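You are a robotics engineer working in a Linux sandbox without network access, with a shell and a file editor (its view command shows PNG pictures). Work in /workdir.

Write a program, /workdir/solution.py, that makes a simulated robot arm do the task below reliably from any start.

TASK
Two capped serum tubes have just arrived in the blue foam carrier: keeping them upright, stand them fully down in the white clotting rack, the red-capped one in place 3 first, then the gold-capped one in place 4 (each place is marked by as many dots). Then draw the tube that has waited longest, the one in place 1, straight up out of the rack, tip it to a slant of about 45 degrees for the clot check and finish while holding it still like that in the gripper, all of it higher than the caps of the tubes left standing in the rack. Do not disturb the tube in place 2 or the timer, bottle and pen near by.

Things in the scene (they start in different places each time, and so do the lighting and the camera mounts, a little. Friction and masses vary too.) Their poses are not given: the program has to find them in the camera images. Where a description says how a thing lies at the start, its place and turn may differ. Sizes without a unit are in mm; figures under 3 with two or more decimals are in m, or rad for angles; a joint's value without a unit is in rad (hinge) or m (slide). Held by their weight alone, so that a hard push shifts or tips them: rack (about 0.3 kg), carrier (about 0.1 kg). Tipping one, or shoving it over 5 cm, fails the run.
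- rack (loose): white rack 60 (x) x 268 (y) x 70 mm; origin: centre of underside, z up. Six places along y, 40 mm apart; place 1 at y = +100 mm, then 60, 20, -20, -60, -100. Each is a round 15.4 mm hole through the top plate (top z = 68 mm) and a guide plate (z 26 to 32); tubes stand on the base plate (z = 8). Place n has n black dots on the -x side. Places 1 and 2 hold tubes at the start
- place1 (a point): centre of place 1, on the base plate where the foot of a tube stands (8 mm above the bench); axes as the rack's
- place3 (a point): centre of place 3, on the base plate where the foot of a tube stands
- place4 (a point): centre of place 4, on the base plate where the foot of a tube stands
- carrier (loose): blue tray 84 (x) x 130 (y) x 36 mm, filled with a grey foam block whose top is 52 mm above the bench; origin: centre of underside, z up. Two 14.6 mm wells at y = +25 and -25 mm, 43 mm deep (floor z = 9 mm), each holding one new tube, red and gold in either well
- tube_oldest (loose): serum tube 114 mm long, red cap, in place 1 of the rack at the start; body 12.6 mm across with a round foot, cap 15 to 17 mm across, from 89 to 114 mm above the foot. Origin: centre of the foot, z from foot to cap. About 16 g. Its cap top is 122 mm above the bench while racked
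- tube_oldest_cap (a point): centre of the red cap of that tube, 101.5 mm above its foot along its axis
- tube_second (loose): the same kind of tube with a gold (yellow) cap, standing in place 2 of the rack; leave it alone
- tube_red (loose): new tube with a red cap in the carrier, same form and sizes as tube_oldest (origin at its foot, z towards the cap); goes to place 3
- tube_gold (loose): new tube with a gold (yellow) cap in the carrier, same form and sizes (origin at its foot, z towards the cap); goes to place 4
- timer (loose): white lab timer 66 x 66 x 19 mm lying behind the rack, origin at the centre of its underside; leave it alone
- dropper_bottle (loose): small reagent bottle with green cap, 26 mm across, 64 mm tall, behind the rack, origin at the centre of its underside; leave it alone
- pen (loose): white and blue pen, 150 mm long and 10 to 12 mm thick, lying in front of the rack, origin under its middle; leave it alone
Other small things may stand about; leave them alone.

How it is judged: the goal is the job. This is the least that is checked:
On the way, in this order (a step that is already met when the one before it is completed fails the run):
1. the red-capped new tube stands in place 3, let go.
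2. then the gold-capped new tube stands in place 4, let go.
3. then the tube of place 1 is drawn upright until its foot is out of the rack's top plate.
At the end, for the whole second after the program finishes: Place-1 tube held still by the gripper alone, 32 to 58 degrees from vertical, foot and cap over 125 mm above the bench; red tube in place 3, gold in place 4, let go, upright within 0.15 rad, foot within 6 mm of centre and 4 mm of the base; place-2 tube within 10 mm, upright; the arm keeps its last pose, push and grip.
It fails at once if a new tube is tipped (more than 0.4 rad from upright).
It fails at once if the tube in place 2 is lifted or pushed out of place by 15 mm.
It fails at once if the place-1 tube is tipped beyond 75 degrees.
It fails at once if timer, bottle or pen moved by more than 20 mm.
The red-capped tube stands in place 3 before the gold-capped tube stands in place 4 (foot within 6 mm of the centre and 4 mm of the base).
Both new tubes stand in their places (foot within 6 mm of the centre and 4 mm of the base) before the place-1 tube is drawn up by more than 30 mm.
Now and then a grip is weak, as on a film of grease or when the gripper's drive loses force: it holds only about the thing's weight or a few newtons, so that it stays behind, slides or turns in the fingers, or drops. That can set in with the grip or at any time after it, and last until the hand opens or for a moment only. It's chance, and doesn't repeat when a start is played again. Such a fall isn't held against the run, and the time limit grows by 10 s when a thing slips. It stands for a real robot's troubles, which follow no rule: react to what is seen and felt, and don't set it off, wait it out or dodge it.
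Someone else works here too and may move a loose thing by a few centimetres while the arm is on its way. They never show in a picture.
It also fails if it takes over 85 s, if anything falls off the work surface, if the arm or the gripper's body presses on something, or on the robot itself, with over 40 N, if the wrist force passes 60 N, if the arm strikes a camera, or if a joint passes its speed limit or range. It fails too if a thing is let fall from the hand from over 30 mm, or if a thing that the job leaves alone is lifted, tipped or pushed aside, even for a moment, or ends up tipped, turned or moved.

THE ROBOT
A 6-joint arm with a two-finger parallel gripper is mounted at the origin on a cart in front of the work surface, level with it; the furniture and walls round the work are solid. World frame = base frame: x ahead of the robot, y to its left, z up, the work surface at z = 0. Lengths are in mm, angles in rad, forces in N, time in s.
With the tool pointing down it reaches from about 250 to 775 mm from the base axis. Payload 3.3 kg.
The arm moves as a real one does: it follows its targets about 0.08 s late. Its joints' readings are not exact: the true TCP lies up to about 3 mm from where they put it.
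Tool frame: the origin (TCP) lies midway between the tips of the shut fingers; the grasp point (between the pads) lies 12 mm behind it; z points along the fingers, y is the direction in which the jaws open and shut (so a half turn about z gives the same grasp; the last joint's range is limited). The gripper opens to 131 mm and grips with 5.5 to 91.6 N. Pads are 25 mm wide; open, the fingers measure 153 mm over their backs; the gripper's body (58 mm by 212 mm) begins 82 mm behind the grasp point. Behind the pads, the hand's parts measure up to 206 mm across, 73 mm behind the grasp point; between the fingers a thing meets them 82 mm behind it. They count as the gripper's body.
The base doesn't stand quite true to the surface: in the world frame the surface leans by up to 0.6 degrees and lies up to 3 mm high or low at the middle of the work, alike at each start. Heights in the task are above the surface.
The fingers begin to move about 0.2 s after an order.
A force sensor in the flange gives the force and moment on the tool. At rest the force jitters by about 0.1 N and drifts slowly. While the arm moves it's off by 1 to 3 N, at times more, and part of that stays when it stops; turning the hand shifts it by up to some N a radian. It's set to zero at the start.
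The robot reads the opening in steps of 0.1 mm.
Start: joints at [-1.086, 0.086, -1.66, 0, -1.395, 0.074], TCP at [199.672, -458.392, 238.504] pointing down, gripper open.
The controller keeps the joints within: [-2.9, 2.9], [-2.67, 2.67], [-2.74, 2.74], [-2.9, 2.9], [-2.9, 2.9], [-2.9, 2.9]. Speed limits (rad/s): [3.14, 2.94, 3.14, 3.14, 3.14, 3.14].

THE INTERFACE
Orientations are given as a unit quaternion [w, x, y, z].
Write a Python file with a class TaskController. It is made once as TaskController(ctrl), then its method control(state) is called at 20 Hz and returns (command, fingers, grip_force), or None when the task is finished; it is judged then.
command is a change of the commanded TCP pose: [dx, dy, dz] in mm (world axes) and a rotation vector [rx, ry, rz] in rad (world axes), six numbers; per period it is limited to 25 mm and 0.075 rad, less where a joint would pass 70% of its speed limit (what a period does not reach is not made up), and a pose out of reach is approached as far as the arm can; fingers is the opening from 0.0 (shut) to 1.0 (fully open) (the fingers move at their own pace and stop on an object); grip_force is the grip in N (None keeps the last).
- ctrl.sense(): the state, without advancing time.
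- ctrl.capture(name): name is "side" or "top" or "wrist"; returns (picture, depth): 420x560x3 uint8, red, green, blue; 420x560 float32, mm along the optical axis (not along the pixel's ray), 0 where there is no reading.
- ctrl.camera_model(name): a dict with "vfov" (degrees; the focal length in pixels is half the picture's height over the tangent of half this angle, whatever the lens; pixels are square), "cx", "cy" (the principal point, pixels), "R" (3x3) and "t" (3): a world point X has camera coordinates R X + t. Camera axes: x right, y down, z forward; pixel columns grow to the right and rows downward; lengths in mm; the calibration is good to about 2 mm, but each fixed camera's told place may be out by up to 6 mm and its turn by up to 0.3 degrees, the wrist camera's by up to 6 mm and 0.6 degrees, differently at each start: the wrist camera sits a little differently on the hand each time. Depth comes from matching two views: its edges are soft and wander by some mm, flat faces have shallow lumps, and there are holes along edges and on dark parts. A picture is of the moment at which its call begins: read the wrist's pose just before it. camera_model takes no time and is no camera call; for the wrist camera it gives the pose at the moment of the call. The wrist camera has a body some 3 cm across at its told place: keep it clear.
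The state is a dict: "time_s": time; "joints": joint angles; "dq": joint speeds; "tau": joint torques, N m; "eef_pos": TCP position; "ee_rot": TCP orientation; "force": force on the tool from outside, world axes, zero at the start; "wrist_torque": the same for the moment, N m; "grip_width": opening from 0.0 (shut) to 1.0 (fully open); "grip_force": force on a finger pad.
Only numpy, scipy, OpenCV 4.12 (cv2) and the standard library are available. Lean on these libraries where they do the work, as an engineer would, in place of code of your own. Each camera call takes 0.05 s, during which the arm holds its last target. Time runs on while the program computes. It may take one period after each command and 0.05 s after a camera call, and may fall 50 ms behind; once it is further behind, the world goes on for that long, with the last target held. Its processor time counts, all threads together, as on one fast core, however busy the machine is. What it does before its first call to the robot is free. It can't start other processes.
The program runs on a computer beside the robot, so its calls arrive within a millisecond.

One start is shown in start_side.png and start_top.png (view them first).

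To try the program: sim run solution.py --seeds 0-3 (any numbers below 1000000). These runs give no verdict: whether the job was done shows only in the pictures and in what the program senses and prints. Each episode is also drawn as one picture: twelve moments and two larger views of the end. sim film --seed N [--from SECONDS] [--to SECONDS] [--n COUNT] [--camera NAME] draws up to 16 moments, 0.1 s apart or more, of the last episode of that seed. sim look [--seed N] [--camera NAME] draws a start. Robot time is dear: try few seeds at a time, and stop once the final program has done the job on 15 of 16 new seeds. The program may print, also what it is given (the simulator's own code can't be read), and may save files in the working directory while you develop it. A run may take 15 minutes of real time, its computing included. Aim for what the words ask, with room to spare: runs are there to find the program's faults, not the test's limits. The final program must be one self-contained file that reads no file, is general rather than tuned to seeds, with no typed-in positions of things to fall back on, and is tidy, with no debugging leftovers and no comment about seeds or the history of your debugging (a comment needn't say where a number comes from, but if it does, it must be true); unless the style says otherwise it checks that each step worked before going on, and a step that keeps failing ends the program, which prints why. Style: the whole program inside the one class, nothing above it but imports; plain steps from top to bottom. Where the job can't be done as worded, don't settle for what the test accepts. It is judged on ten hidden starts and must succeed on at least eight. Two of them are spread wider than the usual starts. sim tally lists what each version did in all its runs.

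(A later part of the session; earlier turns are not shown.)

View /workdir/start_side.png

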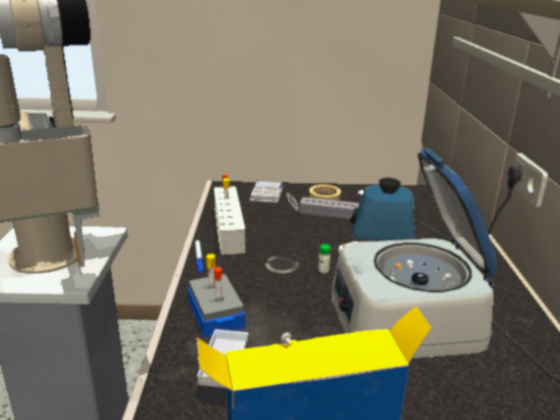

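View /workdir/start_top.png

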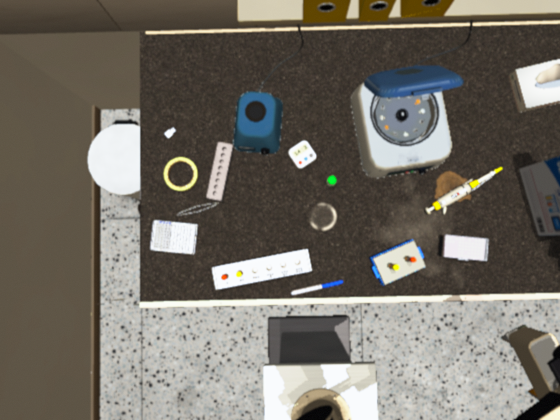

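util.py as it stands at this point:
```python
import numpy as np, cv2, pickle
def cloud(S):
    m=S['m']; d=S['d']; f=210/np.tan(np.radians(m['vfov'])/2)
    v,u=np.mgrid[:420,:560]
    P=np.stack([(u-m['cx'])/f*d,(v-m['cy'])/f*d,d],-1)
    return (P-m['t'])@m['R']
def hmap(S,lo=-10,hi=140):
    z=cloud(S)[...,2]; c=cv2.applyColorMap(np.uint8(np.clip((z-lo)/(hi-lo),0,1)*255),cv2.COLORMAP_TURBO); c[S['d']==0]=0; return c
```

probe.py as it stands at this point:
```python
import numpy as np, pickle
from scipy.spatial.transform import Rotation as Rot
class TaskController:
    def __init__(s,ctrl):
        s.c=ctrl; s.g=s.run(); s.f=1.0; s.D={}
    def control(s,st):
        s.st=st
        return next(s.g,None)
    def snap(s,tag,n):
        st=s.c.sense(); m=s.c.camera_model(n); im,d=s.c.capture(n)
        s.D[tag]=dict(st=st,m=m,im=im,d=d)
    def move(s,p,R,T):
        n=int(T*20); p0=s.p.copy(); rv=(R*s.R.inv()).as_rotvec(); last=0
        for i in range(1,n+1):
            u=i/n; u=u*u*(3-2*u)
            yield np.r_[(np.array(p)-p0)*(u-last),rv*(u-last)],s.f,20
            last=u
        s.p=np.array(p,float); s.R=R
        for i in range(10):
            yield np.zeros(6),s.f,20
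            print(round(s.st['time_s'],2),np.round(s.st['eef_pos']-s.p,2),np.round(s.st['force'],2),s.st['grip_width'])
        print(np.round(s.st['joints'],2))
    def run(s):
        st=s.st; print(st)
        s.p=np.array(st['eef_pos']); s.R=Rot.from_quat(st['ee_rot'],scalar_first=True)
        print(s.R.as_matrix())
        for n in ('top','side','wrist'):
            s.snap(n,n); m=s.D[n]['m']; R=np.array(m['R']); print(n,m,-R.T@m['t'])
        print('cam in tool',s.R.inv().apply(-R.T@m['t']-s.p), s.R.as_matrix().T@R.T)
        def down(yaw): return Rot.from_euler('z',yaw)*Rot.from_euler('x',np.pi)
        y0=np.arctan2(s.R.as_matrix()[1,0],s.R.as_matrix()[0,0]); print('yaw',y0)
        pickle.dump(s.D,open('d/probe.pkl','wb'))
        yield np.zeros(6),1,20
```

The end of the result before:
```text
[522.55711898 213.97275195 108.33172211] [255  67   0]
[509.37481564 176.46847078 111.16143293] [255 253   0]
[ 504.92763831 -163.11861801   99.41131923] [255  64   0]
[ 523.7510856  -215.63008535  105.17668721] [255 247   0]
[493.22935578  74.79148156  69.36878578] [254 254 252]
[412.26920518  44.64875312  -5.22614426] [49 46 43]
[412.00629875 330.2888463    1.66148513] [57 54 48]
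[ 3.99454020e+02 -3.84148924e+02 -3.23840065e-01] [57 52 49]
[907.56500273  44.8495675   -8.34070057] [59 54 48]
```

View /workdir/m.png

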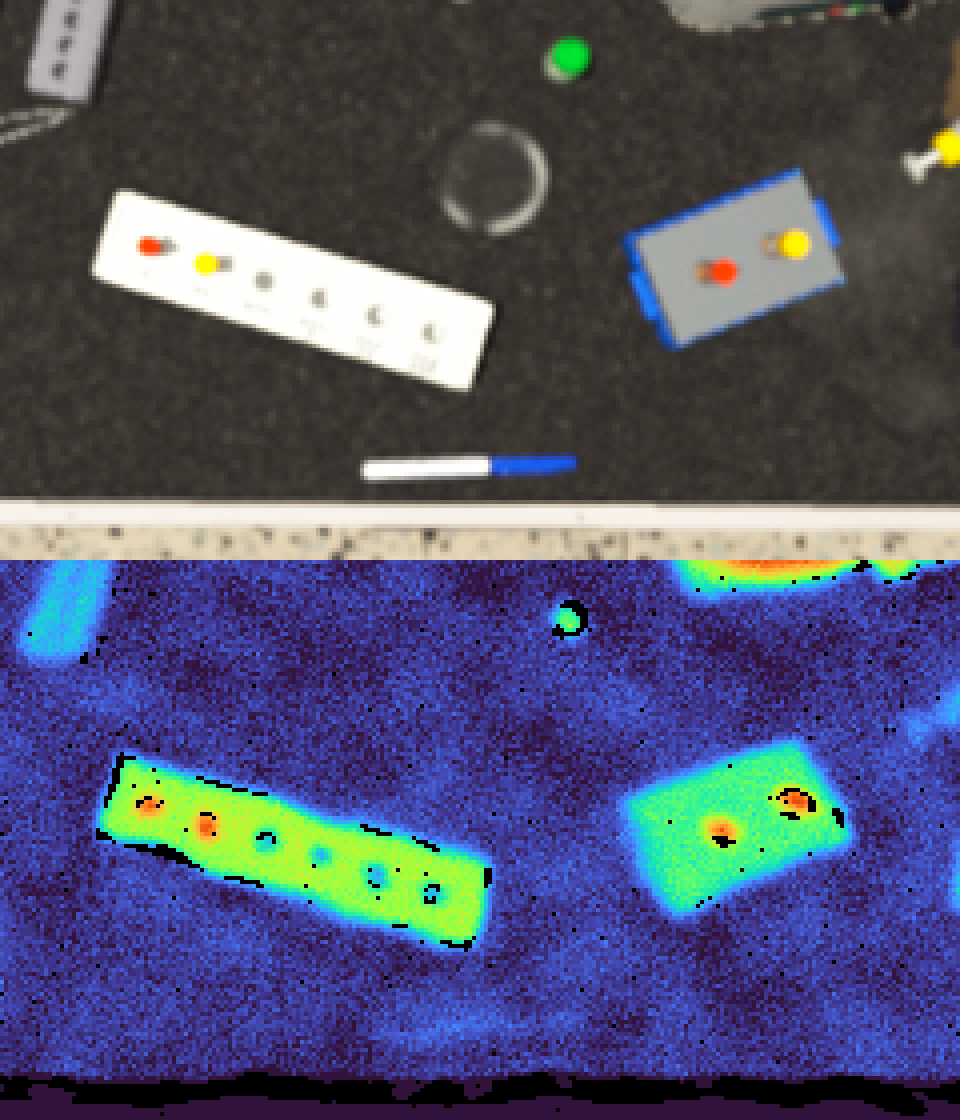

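```bash
cd /workdir; python3 - <<'E'
s=open('probe.py').read()
s=s[:s.index("        pickle.dump")]+'''
        s.f=0
        yield from s.move([450,-200,240],down(-1.22),2); s.snap('shut','wrist')
        s.f=0.3
        yield from s.move([505,-160,190],down(-1.22),1); s.snap('c190','wrist')
        yield from s.move([505,-160,135],down(-1.22),1); s.snap('c135','wrist')
        yield from s.move([505,-160,135],down(0.35),2); s.snap('c135b','wrist')
        yield from s.move([505,-160,135],down(1.92),2); s.snap('c135c','wrist')
        yield from s.move([499,137,170],down(1.26),2); s.snap('r170c','wrist')
        yield from s.move([499,137,170],down(-0.31),2); s.snap('r170b','wrist')
        yield from s.move([499,137,170],down(-1.88),2); s.snap('r170','wrist')
        yield from s.move([522,212,140],down(-1.88),1); s.snap('r140','wrist')
        yield from s.move([505,-160,140],down(-1.22),2)
        yield from s.move([505,-160,98],down(-1.22),1); s.snap('pre','wrist')
        s.f=0
        yield from s.move([505,-160,98],down(-1.22),.5); s.snap('grip','wrist')
        yield from s.move([505,-160,190],down(-1.22),1.5); s.snap('lift','wrist');s.snap('lifts','side')
        yield from s.move([499,137,190],down(-1.88),2); s.snap('h190','wrist')
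        yield from s.move([499,137,166],down(-1.88),1); s.snap('h166','wrist');s.snap('hs','side');s.snap('ht','top')
        pickle.dump(s.D,open('d/probe.pkl','wb'))
'''
s=s.replace("            print(round","            if i in(0,2,4,9):print(round")
open('probe.py','w').write(s)
E
sim run probe.py --seeds 0 | tail -n +22; python3 -c "
from util import *
D=pickle.load(open('d/probe.pkl','rb')); K=list(D)[3:]; print(K)
I=[D[k]['im'][...,::-1] for k in K]+[np.zeros((420,560,3),np.uint8)]
cv2.imwrite('m.png',np.vstack([np.hstack(I[i:i+3]) for i in (0,3,6)]))
cv2.imwrite('m2.png',np.vstack([np.hstack(I[i:i+3]) for i in (9,12,15)]))"
```

View /workdir/m.png

View /workdir/m2.png

```text
     [ 7.99051801e-04 -2.38211277e-01  9.71213030e-01]]
    yaw -1.160002000918914
    2.2 [0.28 0.1  0.37] [ 0.02  0.35 -0.17] 0.00384204909284952
    2.3 [0.25 0.26 0.24] [-0.55  0.32 -0.12] 0.00384204909284952
    2.4 [0.08 0.31 0.24] [-0.21  0.22 -0.27] 0.00384204909284952
    2.65 [0.24 0.02 0.66] [ 0.34 -0.   -0.34] 0.00384204909284952
    [-0.34  0.07 -1.68 -0.   -1.4   0.88]
    3.75 [-0.09 -0.11  0.02] [ 0.37  0.32 -0.91] 0.29967982924226255
    3.85 [ 0.05 -0.04 -0.06] [-0.09 -0.17  0.05] 0.29967982924226255
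    3.95 [ 0.05 -0.05 -0.05] [-0.01 -0.07 -0.14] 0.29967982924226255
    4.2 [ 0.05 -0.04 -0.06] [-0.12 -0.02 -0.01] 0.29967982924226255
    [-0.24  0.19 -1.65 -0.   -1.3   0.98]
    5.3 [-0.08  0.01  0.21] [ 0.42  0.06 -0.56] 0.29967982924226255
    5.4 [-0.02 -0.02  0.13] [ 0.13  0.26 -0.1 ] 0.29967982924226255
    5.5 [-0.02 -0.03  0.13] [ 0.06  0.02 -0.24] 0.29967982924226255
    5.75 [-0.01 -0.02  0.12] [ 0.23  0.01 -0.19] 0.29967982924226255
    [-0.24  0.23 -1.72 -0.   -1.19  0.98]
    7.85 [-0.01 -0.01  0.12] [-5.36 -3.38  0.19] 0.29967982924226255
    7.95 [-0.02 -0.01  0.12] [-5.29 -3.25  0.11] 0.29967982924226255
    8.05 [-0.05 -0.06  0.1 ] [-5.27 -3.06 -0.02] 0.29967982924226255
    8.3 [ 0.06 -0.27  0.05] [-5.27 -3.33  0.1 ] 0.29967982924226255
    [-0.24  0.23 -1.72  0.   -1.19 -0.59]
    10.4 [ 0.05 -0.23  0.04] [-2.35 -8.88  0.22] 0.29967982924226255
    10.5 [ 0.05 -0.24  0.03] [-2.08 -8.83  0.31] 0.29967982924226255
    10.6 [ 0.07 -0.23  0.04] [-1.88 -8.85  0.41] 0.29967982924226255
    10.85 [ 0.06 -0.23  0.04] [-2.2  -8.86  0.04] 0.29967982924226255
    [-0.24  0.23 -1.72  0.   -1.19 -2.16]
    12.95 [ 0.18 -1.23  1.18] [-4.8  -7.66  0.14] 0.29967982924226255
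    13.05 [ 0.06 -0.82  0.77] [-4.54 -7.98 -0.05] 0.29967982924226255
    13.15 [-0.04 -0.83  0.5 ] [-4.27 -7.87 -0.05] 0.29967982924226255
    13.4 [ 0.1  -0.31  0.48] [-4.95 -7.79  0.07] 0.29967982924226255
    [ 0.34  0.17 -1.71  0.   -1.26 -0.92]
    15.5 [-0.06  0.26  0.41] [-3.94 -1.35 -0.07] 0.29967982924226255
    15.6 [-0.05  0.26  0.42] [-4.04 -1.6  -0.01] 0.29967982924226255
    15.7 [-0.04  0.27  0.44] [-4.06 -1.19 -0.1 ] 0.29967982924226255
    15.95 [0.03 0.04 0.44] [-3.81 -0.77 -0.22] 0.29967982924226255
    [ 0.34  0.17 -1.71  0.   -1.26  0.65]
    18.05 [-0.15 -0.33  0.18] [ 3.   -1.74  0.34] 0.29967982924226255
    18.15 [-0.07 -0.31  0.27] [ 3.02 -1.71  0.09] 0.29967982924226255
    18.25 [ 0.11 -0.23  0.43] [ 2.63 -1.85  0.1 ] 0.29967982924226255
    18.5 [ 0.07 -0.23  0.39] [ 2.75 -2.03  0.04] 0.29967982924226255
    [ 0.34  0.17 -1.71 -0.   -1.26  2.22]
    19.6 [-0.07 -0.15  0.03] [ 3.27 -0.92 -0.31] 0.29967982924226255
    19.7 [-0.01 -0.01  0.01] [ 3.02 -1.62 -0.04] 0.29967982924226255
    19.8 [-0.01 -0.01 -0.  ] [ 2.89 -1.22  0.32] 0.29967982924226255
    20.05 [-0.01 -0.02 -0.  ] [ 2.69 -1.59  0.1 ] 0.29967982924226255
    [ 0.45  0.31 -1.61 -0.   -1.22  2.33]
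    22.15 [0.93 0.4  1.35] [ 0.01 -0.17 -0.53] 0.29967982924226255
    22.25 [0.62 0.08 0.95] [-0.15  0.06 -0.28] 0.29967982924226255
    22.35 [0.36 0.14 0.7 ] [ 0.16  0.73 -0.29] 0.29967982924226255
    22.6 [0.27 0.16 0.48] [ 0.15  0.51 -0.05] 0.29967982924226255
    [-0.24  0.23 -1.72 -0.   -1.2   0.98]
    23.65 [-0.14 -0.15  0.24] [-0.16 -0.58 -0.33] 0.29967982924226255
    23.75 [-0.06 -0.17  0.17] [-0.28 -0.17  0.1 ] 0.29967982924226255
    23.85 [-0.07 -0.17  0.18] [ 0.04 -0.23  0.05] 0.29967982924226255
    24.1 [-0.04 -0.17  0.17] [ 0.01 -0.4   0.05] 0.29967982924226255
    [-0.24  0.27 -1.76 -0.   -1.11  0.98]
    24.7 [-0.01 -0.36  0.2 ] [-0.06  0.09  1.2 ] 0.11334044823906084
    24.8 [-0.01 -0.36  0.2 ] [0.15 0.48 1.49] 0.11334044823906084
    24.9 [ 0.01 -0.35  0.22] [ 0.13 -0.    1.47] 0.11334044823906084
    25.15 [ 0.   -0.35  0.21] [0.06 0.04 1.31] 0.11334044823906084
    [-0.24  0.27 -1.76 -0.   -1.11  0.98]
    26.75 [ 0.18 -0.43  0.52] [ 0.2  -0.26 -0.48] 0.11334044823906084
    26.85 [ 0.11 -0.42  0.57] [-0.06 -0.01 -0.67] 0.11334044823906084
    26.95 [ 0.12 -0.41  0.57] [ 0.14 -0.36 -0.78] 0.11334044823906084
    27.2 [ 0.12 -0.41  0.57] [ 0.13 -0.36 -0.64] 0.11334044823906084
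    [-0.24  0.19 -1.65 -0.   -1.3   0.98]
    29.35 [-0.42 -1.55  1.99] [ 2.72 -1.11  0.59] 0.11334044823906084
    29.45 [-0.4  -1.12  1.25] [ 2.6  -1.77 -0.32] 0.11334044823906084
    29.55 [-0.46 -0.98  0.78] [ 2.54 -1.59 -0.55] 0.11334044823906084
    29.8 [-0.37 -0.6   0.5 ] [ 2.46 -1.57 -0.15] 0.11334044823906084
    [ 0.34  0.16 -1.69 -0.   -1.3   2.22]
    30.9 [-0.   -0.22  0.37] [ 2.71 -1.75  0.12] 0.11334044823906084
    31.0 [ 0.03 -0.21  0.32] [ 2.58 -1.86  0.42] 0.11334044823906084
    31.1 [ 0.05 -0.21  0.33] [ 2.6  -1.64  0.51] 0.11334044823906084
    31.35 [ 0.04 -0.21  0.33] [ 2.67 -1.66  0.14] 0.11334044823906084
    [ 0.34  0.18 -1.72 -0.   -1.25  2.22]
seed 0 drawn, picture: /workdir/pics/film_2_0.png
1 run
['shut', 'c190', 'c135', 'c135b', 'c135c', 'r170c', 'r170b', 'r170', 'r140', 'pre', 'grip', 'lift', 'lifts', 'h190', 'h166', 'hs', 'ht']
```

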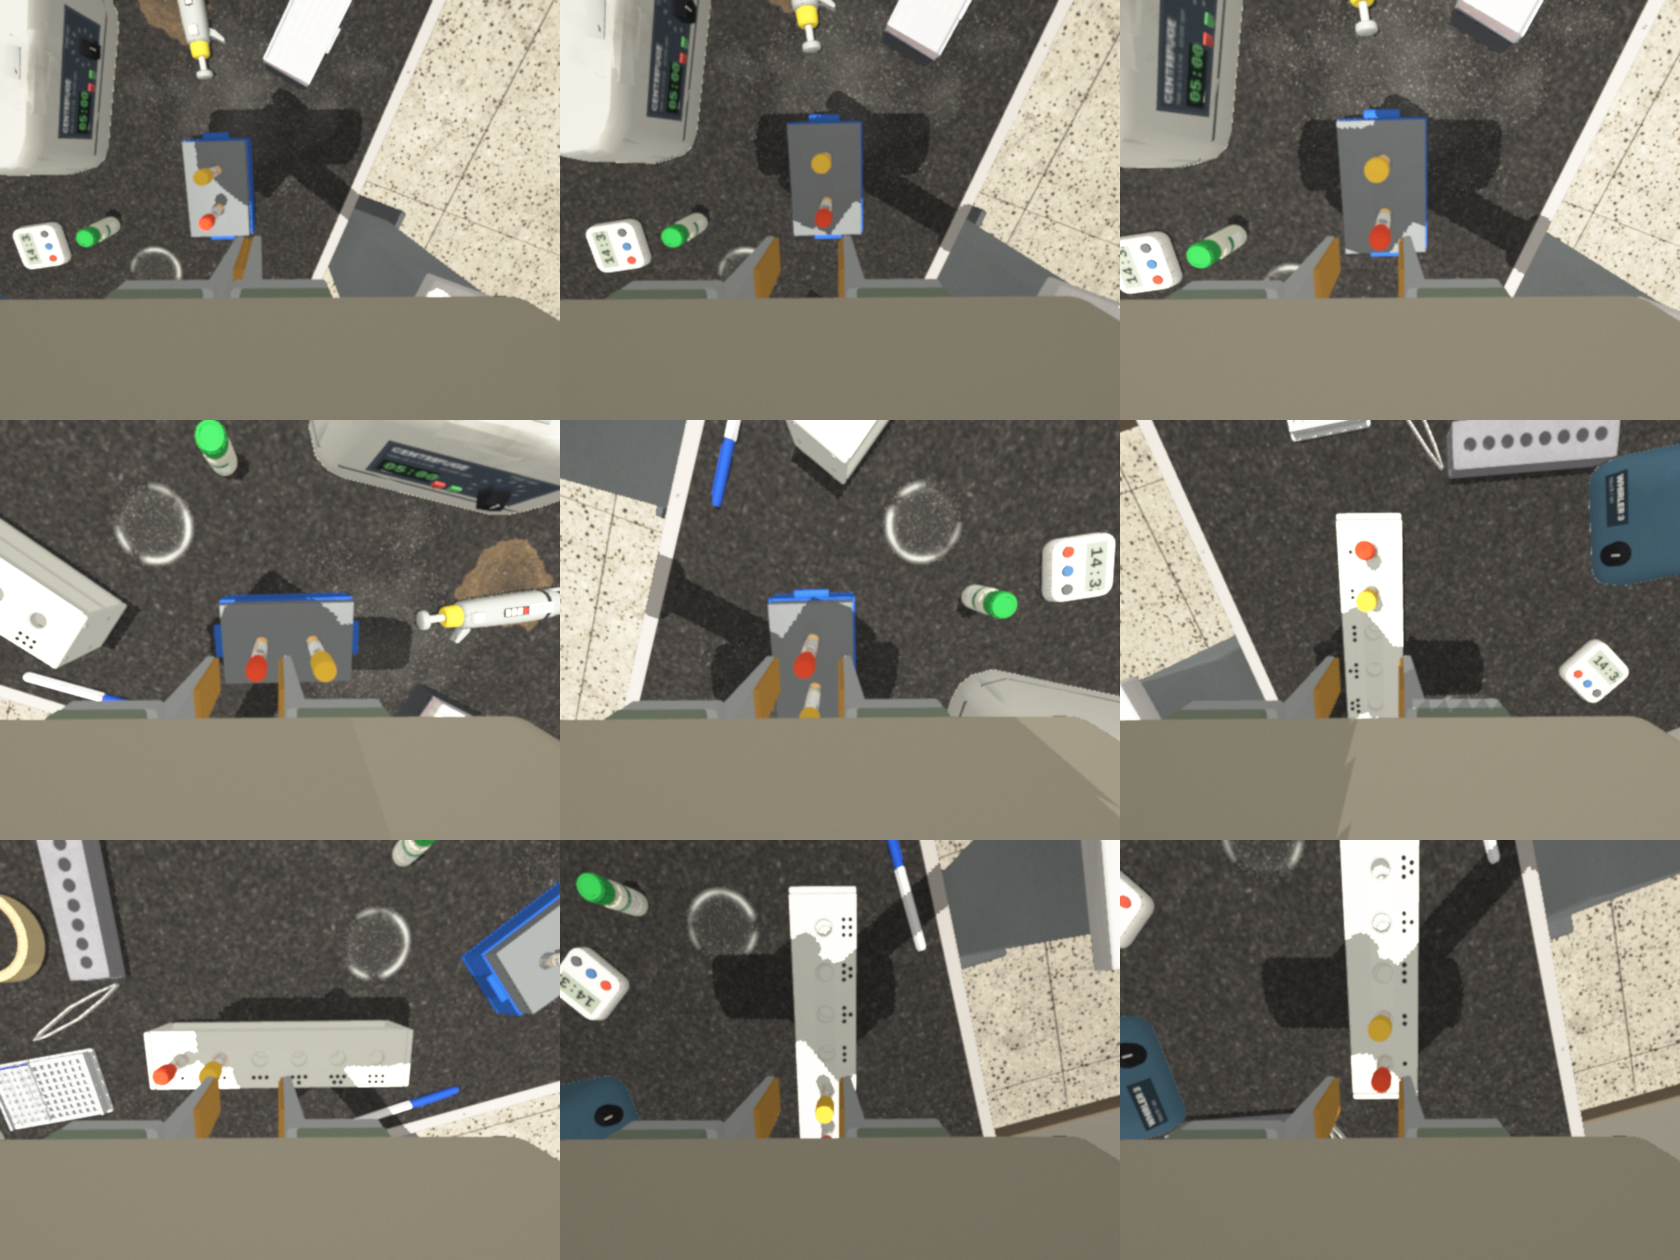

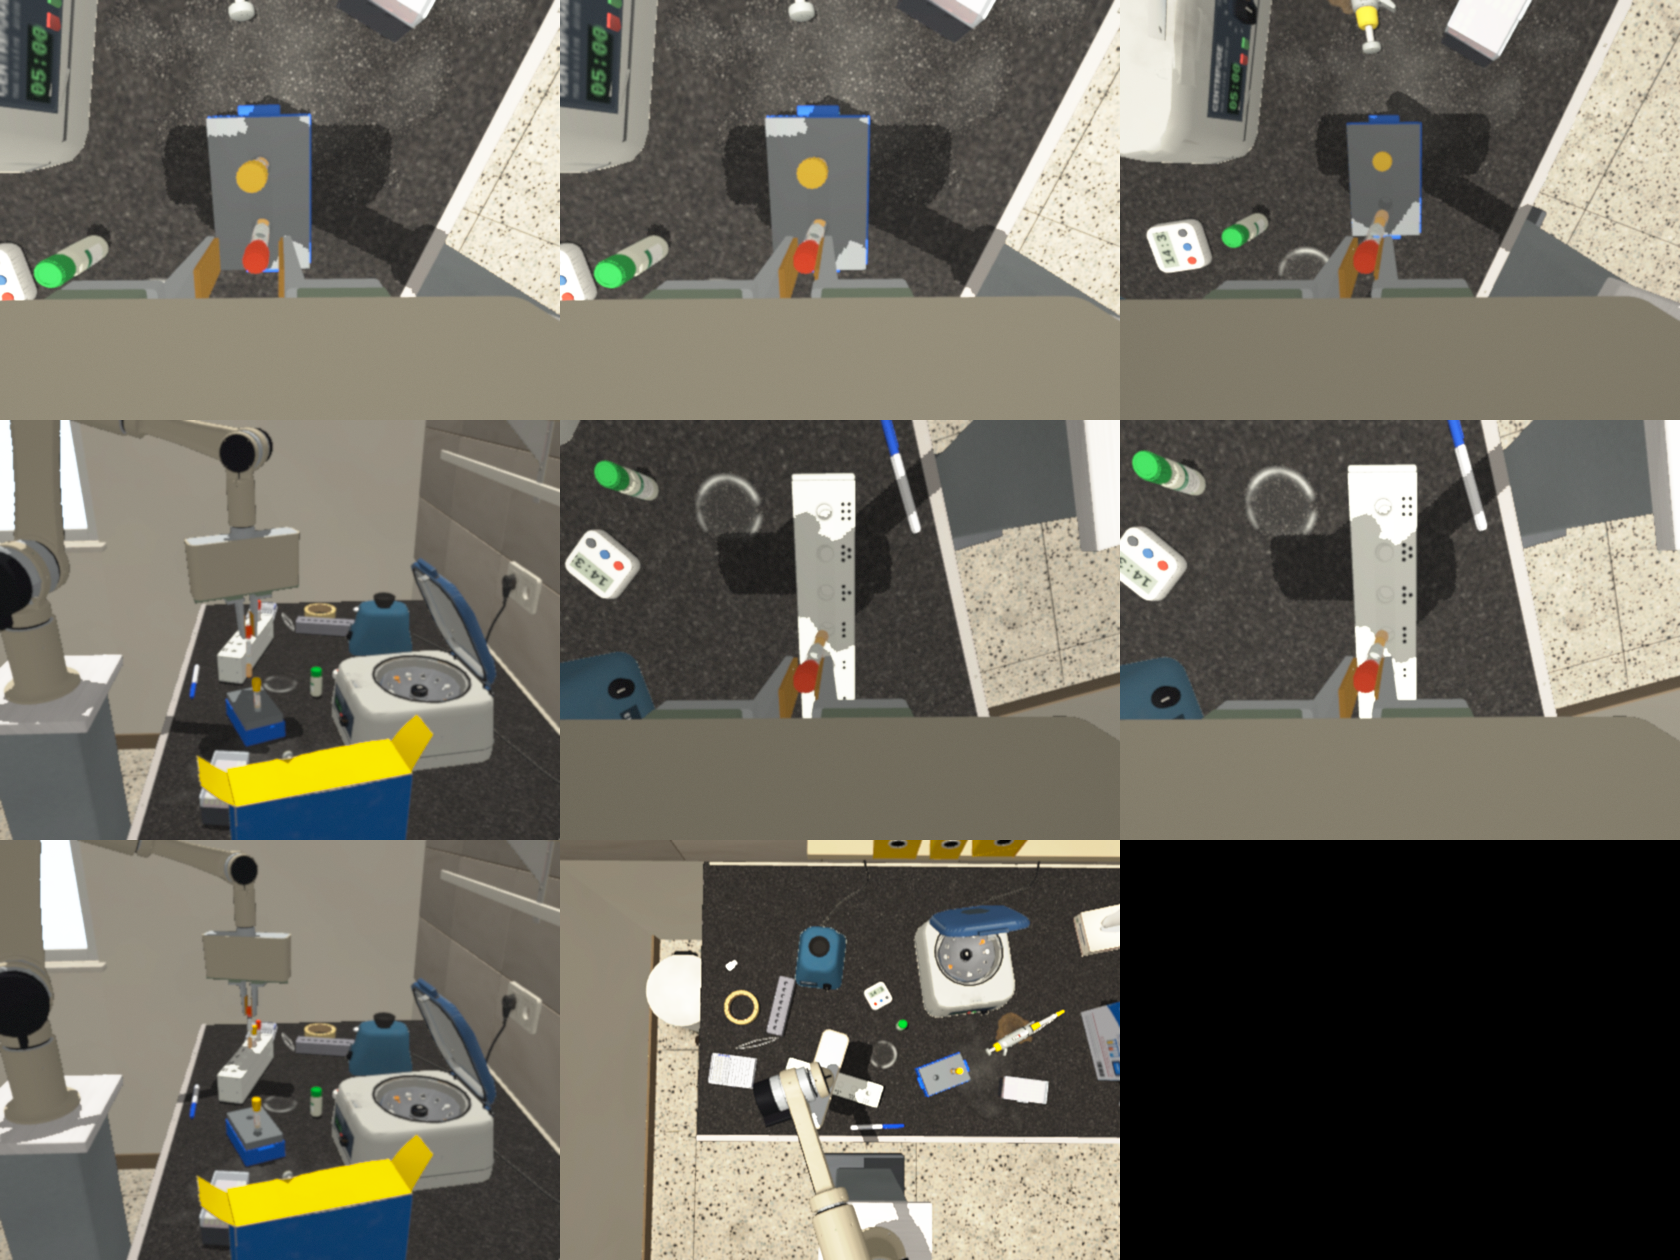

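```bash
cd /workdir; cat > a.py <<'E'
from util import *
D=pickle.load(open('d/probe.pkl','rb'))
rows=[]
for ks in (['shut','c135','pre'],['grip','lift','h166']):
    rows.append(np.hstack([cv2.resize(D[k]['im'][190:300,195:305,::-1],None,fx=5,fy=5,interpolation=cv2.INTER_CUBIC) for k in ks]))
rows.append(np.hstack([cv2.resize(hmap(D[k],40,220)[190:300,195:305],None,fx=5,fy=5,interpolation=0) for k in ['c135','lift','h166']]))
cv2.imwrite('m.png',np.vstack(rows))
def proj(m,X):
    f=210/np.tan(np.radians(m['vfov'])/2); c=X@m['R'].T+m['t']; return c[...,:2]/c[...,2:]*f+[m['cx'],m['cy']]
a=-1.88; e=np.array([np.cos(a),np.sin(a),0]); n=np.array([np.sin(a),-np.cos(a),0])
j,i=np.mgrid[-40:40:.2,-130:170:.2]
X=np.array([499,137,68])+i[...,None]*e+j[...,None]*n
out=[]
for k in ['r170','r140','r170b','r170c']:
    uv=proj(D[k]['m'],X).astype('f4'); out.append(cv2.remap(D[k]['im'][...,::-1],uv,None,cv2.INTER_CUBIC))
uv=proj(D['r170']['m'],X).astype('f4');out.append(cv2.remap(hmap(D['r170'],50,80),uv,None,0))
cv2.imwrite('m2.png',np.vstack(out))
E
python3 a.py
```

View /workdir/m.png

View /workdir/m2.png

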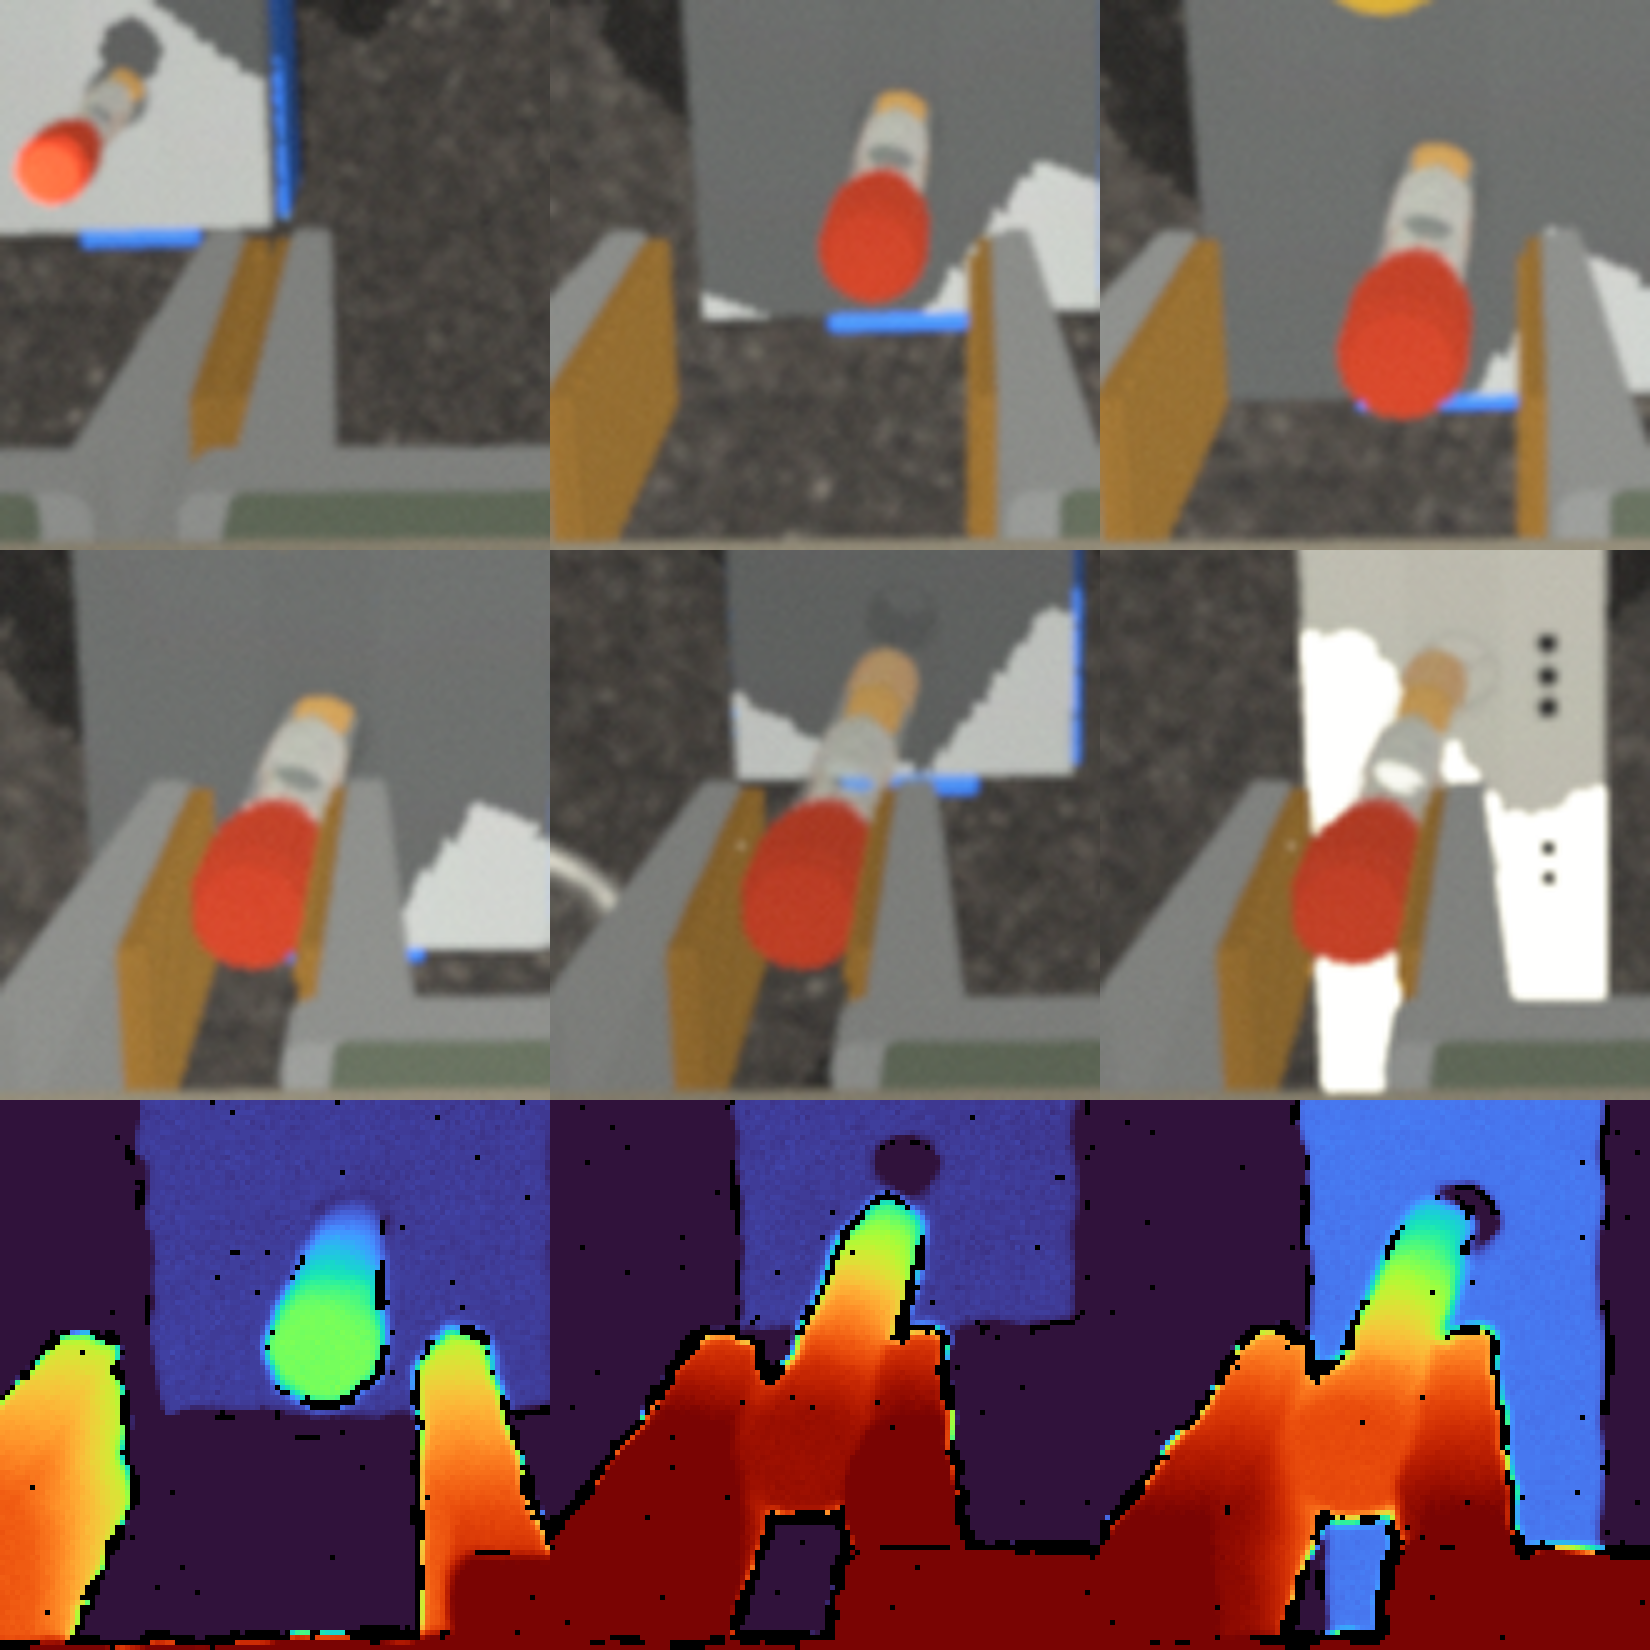

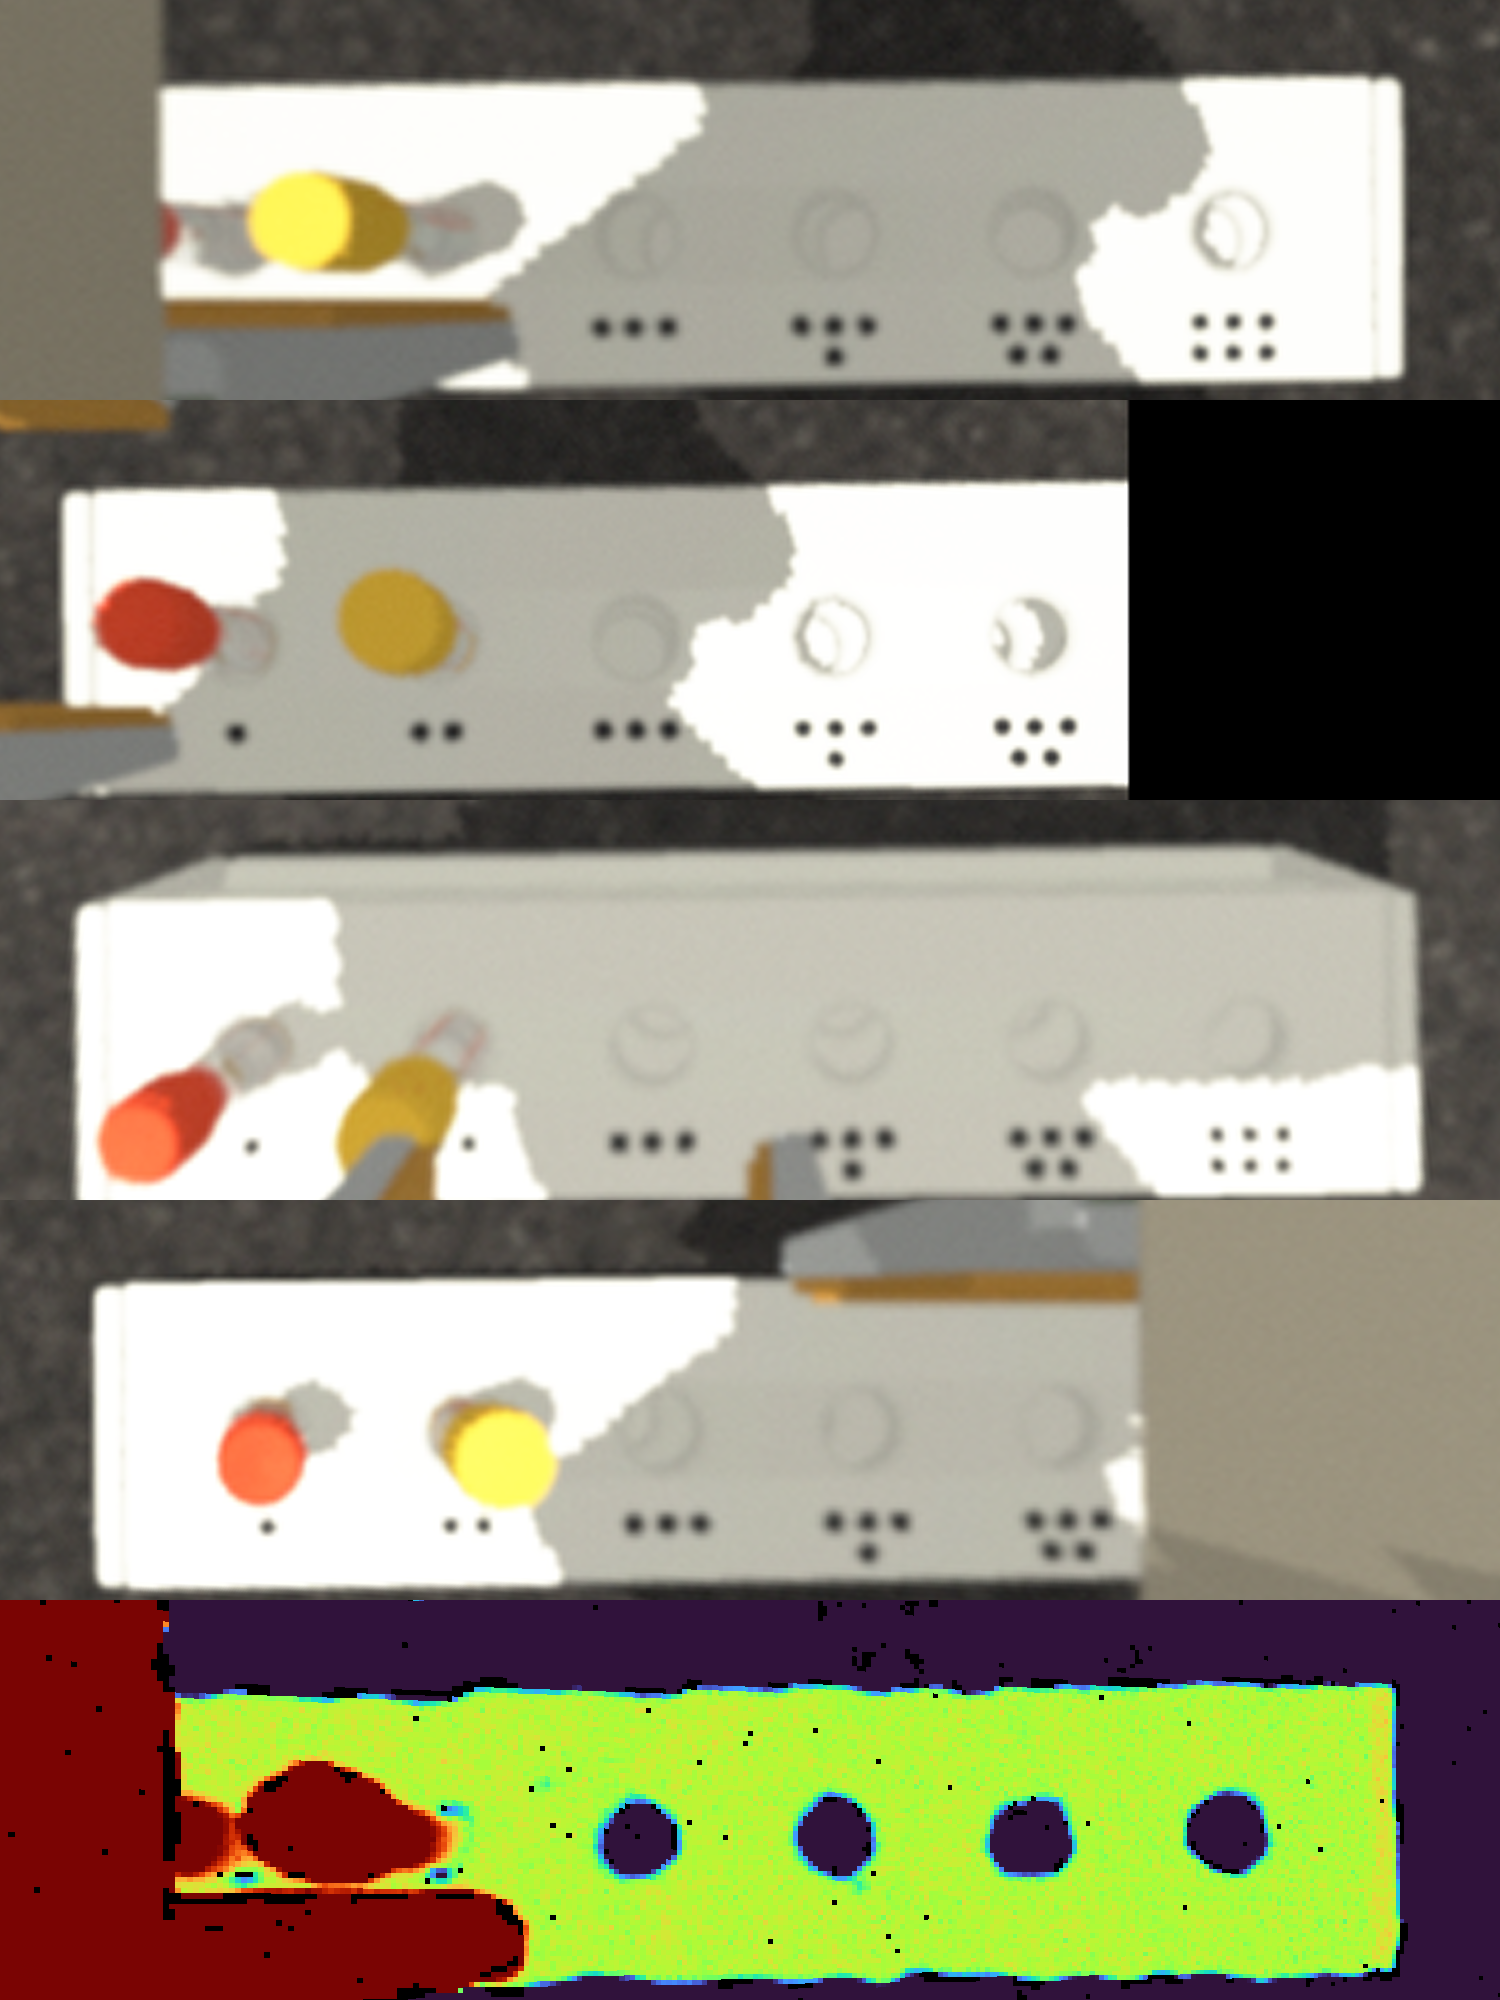

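```bash
cd /workdir; cat > a.py <<'E'
from util import *
from scipy.spatial.transform import Rotation as Rot
from scipy.optimize import least_squares
from scipy import ndimage as nd
np.set_printoptions(precision=2,suppress=True,linewidth=200)
D=pickle.load(open('d/probe.pkl','rb'))
def RT(S): return Rot.from_quat(S['st']['ee_rot'],scalar_first=True).as_matrix(),S['st']['eef_pos']
def tool(S):
    R,p=RT(S); return (cloud(S)-p)@R
T=tool(D['shut'])
for v in range(234,300,3): print(v,T[v,238],T[v,247],T[v,257],T[v,290],D['shut']['im'][v,245])
for k in ['lift','h190','h166']:
    T=tool(D[k]); Q=T[(D[k]['d']>0)&(abs(T[...,1]-1)<8)&(abs(T[...,0])<25)]
    print(k)
    for z in range(-30,100,8):
        q=Q[(Q[:,2]>z)&(Q[:,2]<z+8)]
        if len(q): print(z,len(q),q.mean(0),q[:,0].max(),q[:,1].min(),q[:,1].max())
# hand-eye
obs=[]
a=-1.88; e=np.array([np.cos(a),np.sin(a),0]); n=np.array([np.sin(a),-np.cos(a),0])
def model(p=6.6,g=6.2):
    M=[]
    for k in range(1,7):
        for r,c in enumerate((min(k,3),max(k-3,0))):
            for i in range(c): M.append([(k-3)*40+(i-(c-1)/2)*p,r*g,0])
    return np.array(M)
for k in ['r170','r140','r170b','r170c','h190','h166']:
    S=D[k]; g=S['im'].mean(2).astype('f4'); cl=cv2.morphologyEx(g,cv2.MORPH_CLOSE,np.ones((7,7))); b=(cl-g)/cl
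    P=cloud(S); L,N=nd.label((b>.3)&(cl>130)&(abs(nd.median_filter(P[...,2],7)-67)<4))
    pl=P[(abs(P[...,2]-67)<4)&(g>140)&(abs((P-[499,137,0])@n)<35)]; print(k,'plane',np.linalg.lstsq(np.c_[pl[:,:2]/100-[4.99,1.37],np.ones(len(pl))],pl[:,2])[0])
    m=S['m']; f=210/np.tan(np.radians(m['vfov'])/2); C=-m['R'].T@m['t']; R,p=RT(S); print('cam',(C-p)@R)
    off={'r170b':(0.4,28.3),'r170c':(3.4,24.8)}.get(k,(-3,25.5))
    for v,u in nd.center_of_mass(b-.25,L,range(1,N+1)):
        r=np.array([(u-m['cx'])/f,(v-m['cy'])/f,1]); w=r@m['R']; X=C+w*(68-C[2])/w[2]-[499,137,68]
        d=np.linalg.norm(model()[:,:2]-[X@e-off[0],X@n-off[1]],axis=1)
        if d.min()<2.5: obs.append((k,d.argmin(),r[:2]))
def res(x):
    M=model(x[11],x[12]); W=Rot.from_rotvec(x[:3]).apply(M[:,:1]*e+M[:,1:2]*n)+[499,137,68]+x[3:6]; o=[]
    for k,i,r in obs:
        m=D[k]['m']; R,p=RT(D[k]); c=Rot.from_rotvec(x[6:9]).apply(m['R']@(W[i]-R@[x[9],x[10],0])+m['t']); q=c[:2]/c[2]; o+=list((q*(1+x[13]*q@q)-r)*f)
    return o
r=least_squares(res,np.r_[np.zeros(11),6.6,6.2,0],loss='soft_l1',x_scale='jac'); np.set_printoptions(precision=4);print(len(obs),r.x,np.std(r.fun))
P=cloud(D['top']); print(P[160,410],P[110,260],P[80,420],P[200,550])
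E
python3 a.py
```

```text
234 [-52.03 -34.02 181.01] [-56.34 -23.78 193.67] [  72.05   22.91 -182.46] [-72.93  36.1  242.37] [178 180 176]
237 [ 3.56 -7.57 11.67] [  72.05   22.91 -182.46] [7.2  6.68 1.37] [-77.71  36.13 242.15] [105  87  63]
240 [  9.35  -4.19 -10.34] [ 6.91  0.6  -3.63] [ 8.81  7.54 -8.83] [-82.88  36.19 242.95] [135  98  42]
243 [  9.59  -3.32 -16.27] [  7.6    1.46 -10.96] [  9.34   8.1  -15.59] [-87.54  36.2  242.29] [135  98  42]
246 [  9.87  -2.49 -21.96] [  6.96   1.84 -14.45] [  8.82   8.39 -19.24] [-92.67  36.26 242.81] [138 101  44]
249 [  9.59  -1.92 -25.94] [  7.27   2.5  -20.14] [  9.1    8.84 -24.71] [-97.14  36.25 241.59] [137 101  45]
252 [  9.42  -1.34 -30.02] [  8.21   3.32 -27.06] [  9.11   9.21 -29.24] [-102.84   36.35  243.36] [138 101  47]
255 [  8.56  -1.05 -32.23] [  8.59   3.93 -32.29] [  8.77   9.49 -32.71] [-107.01   36.32  241.35] [135  99  43]
258 [  8.23  -0.58 -35.57] [  8.36   4.33 -35.87] [  8.51   9.76 -36.18] [-112.6    36.4   242.66] [135  99  47]
261 [  8.26   0.   -39.56] [  8.53   4.83 -40.15] [  8.6   10.1  -40.31] [-117.12   36.4   241.44] [133  98  48]
264 [  7.83   0.39 -42.34] [  9.07   5.4  -45.04] [  8.51  10.38 -43.82] [-122.31   36.44  241.69] [131 103  63]
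267 [  7.37   0.75 -44.96] [  8.97   5.78 -48.35] [  8.48  10.67 -47.3 ] [-127.45   36.48  241.76] [128 110  88]
270 [  7.39   1.26 -48.45] [  9.39   6.28 -52.59] [  8.42  10.93 -50.58] [-132.21   36.5   241.  ] [131 124 112]
273 [  6.25   1.36 -49.44] [  9.81   6.75 -56.63] [  8.9   11.28 -54.79] [-137.97   36.57  242.21] [127 128 122]
276 [  4.63   1.3  -49.44] [  9.08   6.92 -58.23] [  8.96  11.54 -57.98] [-142.64   36.58  241.19] [127 128 125]
279 [  5.48   2.03 -54.24] [ 11.62   7.88 -66.06] [ 13.89  12.65 -70.43] [  72.05   22.91 -182.46] [127 130 126]
282 [ 19.06   6.63 -82.77] [ 20.55  10.37 -85.57] [ 20.6   14.03 -85.66] [ 20.01  26.08 -84.54] [126 128 124]
285 [ 20.65   7.44 -87.97] [ 19.75  10.43 -86.31] [ 20.84  14.25 -88.31] [ 20.95  25.97 -88.5 ] [125 127 123]
288 [ 20.82   7.79 -90.4 ] [ 20.45  10.84 -89.73] [ 21.33  14.5  -91.31] [ 20.39  25.94 -89.6 ] [112 116 108]
291 [ 20.22   7.92 -91.39] [ 20.62  11.12 -92.08] [ 21.22  14.64 -93.12] [ 21.13  25.84 -92.96] [ 95 104  87]
294 [ 18.56   7.73 -90.5 ] [ 21.57  11.56 -95.68] [ 21.03  14.77 -94.75] [ 21.15  25.78 -94.94] [ 93 103  86]
297 [ 19.5    8.28 -94.05] [ 21.02  11.65 -96.61] [  24.02   15.39 -101.65] [  23.21   25.61 -100.27] [105 108  92]
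lift
-30 423 [  0.51  -0.12 -23.82] 8.59708546027126 -6.794237430229293 8.947206170023588
-22 238 [  2.18   0.2  -18.98] 8.236011936001455 -6.971762723424996 8.86175250887467
-14 108 [  4.41   1.16 -10.53] 8.171306431355376 -6.955788596651942 8.90681291222761
-6 54 [ 2.7   2.46 -2.02] 7.054480563790241 -6.935005524288384 8.802682284176162
2 55 [4.58 3.35 5.77] 5.923795155767253 -3.6143728524564254 8.541595415964862
10 56 [ 4.29  3.42 14.12] 5.719370590152732 -4.270209487125107 8.572557520158025
18 58 [ 3.73  3.79 22.08] 6.099608346238305 -6.449554456981964 8.401091583077873
26 50 [ 3.59  3.72 30.13] 6.100310773343836 -6.383236182441658 8.755575924358478
34 43 [ 3.12  4.11 37.95] 5.750543807430506 -4.7147342570469615 8.991636501960892
42 43 [ 3.89  4.14 46.03] 5.604762359831321 -4.880073271131484 8.866143351057111
50 38 [ 4.32  4.3  54.11] 5.72977412992128 -4.303258207130212 8.837196356866986
58 26 [ 4.6   5.16 62.2 ] 5.819527704545412 -0.9434771020119159 8.795213112750828
66 19 [ 4.67  5.25 70.09] 5.669617279720062 0.38816117146570417 8.998667617154233
74 16 [ 3.81  4.31 77.96] 5.364459855810602 -1.3502875592804464 8.83359943558205
82 4 [ 3.4   5.74 85.09] 4.438672453192161 2.8220876323965376 8.06195841388034
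90 7 [ 0.88  2.01 93.03] 3.331340138648657 -6.2654847079749665 6.826277621918855
98 1 [ -1.57   8.43 101.46] -1.5707011239968172 8.426060915659578 8.426060915659578
h190
-30 436 [  0.66  -0.08 -23.82] 8.665244722063631 -6.980440971333935 8.872454010150927
-22 229 [  2.46  -0.1  -18.88] 8.632674802297956 -6.939137645697678 8.901882698525322
-14 111 [  4.07   1.42 -10.4 ] 8.418679551677576 -6.908287994889985 8.90823344951384
-6 53 [ 2.2   2.36 -1.97] 7.021060929554339 -6.831072734679755 8.961507130261127
2 53 [3.72 3.25 6.18] 5.750431149865247 -4.6992756176233765 8.549938022707703
10 49 [ 3.49  3.09 14.2 ] 5.5284340941725825 -3.681736634266336 8.134026819042818
18 48 [ 3.62  3.35 22.26] 5.1621453160460495 -4.0974498791148 8.363463046514822
26 45 [ 3.38  4.16 30.39] 5.143396321448583 -3.013405847987966 7.874833640880383
34 47 [ 3.39  4.09 38.06] 5.477935600147206 -1.8419945193300282 8.159528276804561
42 48 [ 3.44  4.13 45.83] 6.317563220815611 -2.1522503364423247 8.461127890278512
50 44 [ 3.16  5.3  53.87] 6.23781634719216 -0.8419035160216627 8.718174677224848
58 34 [ 2.68  6.08 62.34] 6.137806938451143 0.1809754205666938 8.552123547455858
66 26 [ 2.4   5.36 69.36] 5.711828305284154 -0.4722001591686377 8.968662511083714
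74 25 [ 0.44  5.16 78.49] 5.4284487789480895 -2.782033993623233 8.812290856873508
82 10 [-8.13  6.43 85.59] 4.015977478450289 1.5309875094494092 8.293356390196337
90 13 [-4.63  5.16 94.41] 2.5428739027203706 -0.9694958610976644 8.872678441302162
98 2 [-20.01   7.18 101.44] -18.557956992302415 7.019682576844946 7.345213081432673
h166
-30 438 [  0.53  -0.2  -23.7 ] 8.310667390131991 -6.986094824910678 8.786861349940569
-22 242 [  2.17   0.13 -18.93] 8.397306180069174 -6.963934106680649 8.981435662606051
-14 114 [  3.39   1.1  -10.43] 7.981934902681252 -6.799042919354315 8.923129212228238
-6 55 [ 4.27  2.65 -1.94] 6.898653898414708 -6.997988692996439 8.79004572212263
2 57 [3.72 3.37 6.26] 5.816812060765282 -4.577898751066179 8.804682432111507
10 53 [ 2.78  2.69 13.95] 5.739050535743588 -4.979214866286649 7.966603696411715
18 52 [ 4.17  3.3  21.87] 6.041294815519279 -4.905773611763406 8.055358376085104
26 48 [ 3.53  4.07 30.06] 6.277248865841237 -4.372066788199087 8.125548795422613
34 45 [ 3.1   4.17 37.73] 5.972852896676652 -4.091315945543771 8.411334542280834
42 53 [ 2.66  4.82 45.77] 5.898273520375441 -5.828637133348684 8.852085359039167
50 41 [ 3.02  4.1  53.94] 5.858750833797544 -4.646229314034515 8.97880493399295
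58 36 [ 2.88  4.57 61.96] 5.627699105212074 -5.782382827529112 8.789450424735058
66 36 [ 0.04  4.94 70.42] 5.6533669295010185 -6.985363097541614 8.996682153199279
74 24 [ 1.18  4.32 77.28] 5.414153952128213 -6.9073587202399365 8.813918113257905
82 19 [-2.69  1.6  85.8 ] 4.730419958441296 -6.852931757632361 8.904631579618133
90 26 [-5.03  2.18 94.13] 17.57082327911255 -6.240182761964607 8.913290770018746
98 372 [ 12.97   0.59 100.32] 24.992595641005252 -6.971927835879182 8.790299585935857
r170 plane [ 0.11  0.2  65.99]
cam [  72.06   22.9  -182.47]
r140 plane [-0.01  0.32 65.99]
cam [  72.04   22.9  -182.46]
r170b plane [-1.11  1.33 66.  ]
cam [  72.05   22.9  -182.47]
r170c plane [-1.56  0.41 66.03]
cam [  72.04   22.91 -182.48]
h190 plane [ 0.14  0.17 65.87]
cam [  72.05   22.9  -182.46]
h166 plane [-0.03  0.2  66.01]
cam [  72.05   22.9  -182.45]
108 [  0.0059   0.0021   0.0139 -23.9226   7.4398  -1.5932  -0.0101  -0.0066   0.0035   0.6101  -2.3064   6.5848   6.232    0.0184] 0.0914137593555154
[ 711.0246 -240.9353  130.817 ] [842.8151 156.0795 133.838 ] [ 873.4585 -223.3215  303.7207] [ 608.0787 -623.1539  102.6114]
```

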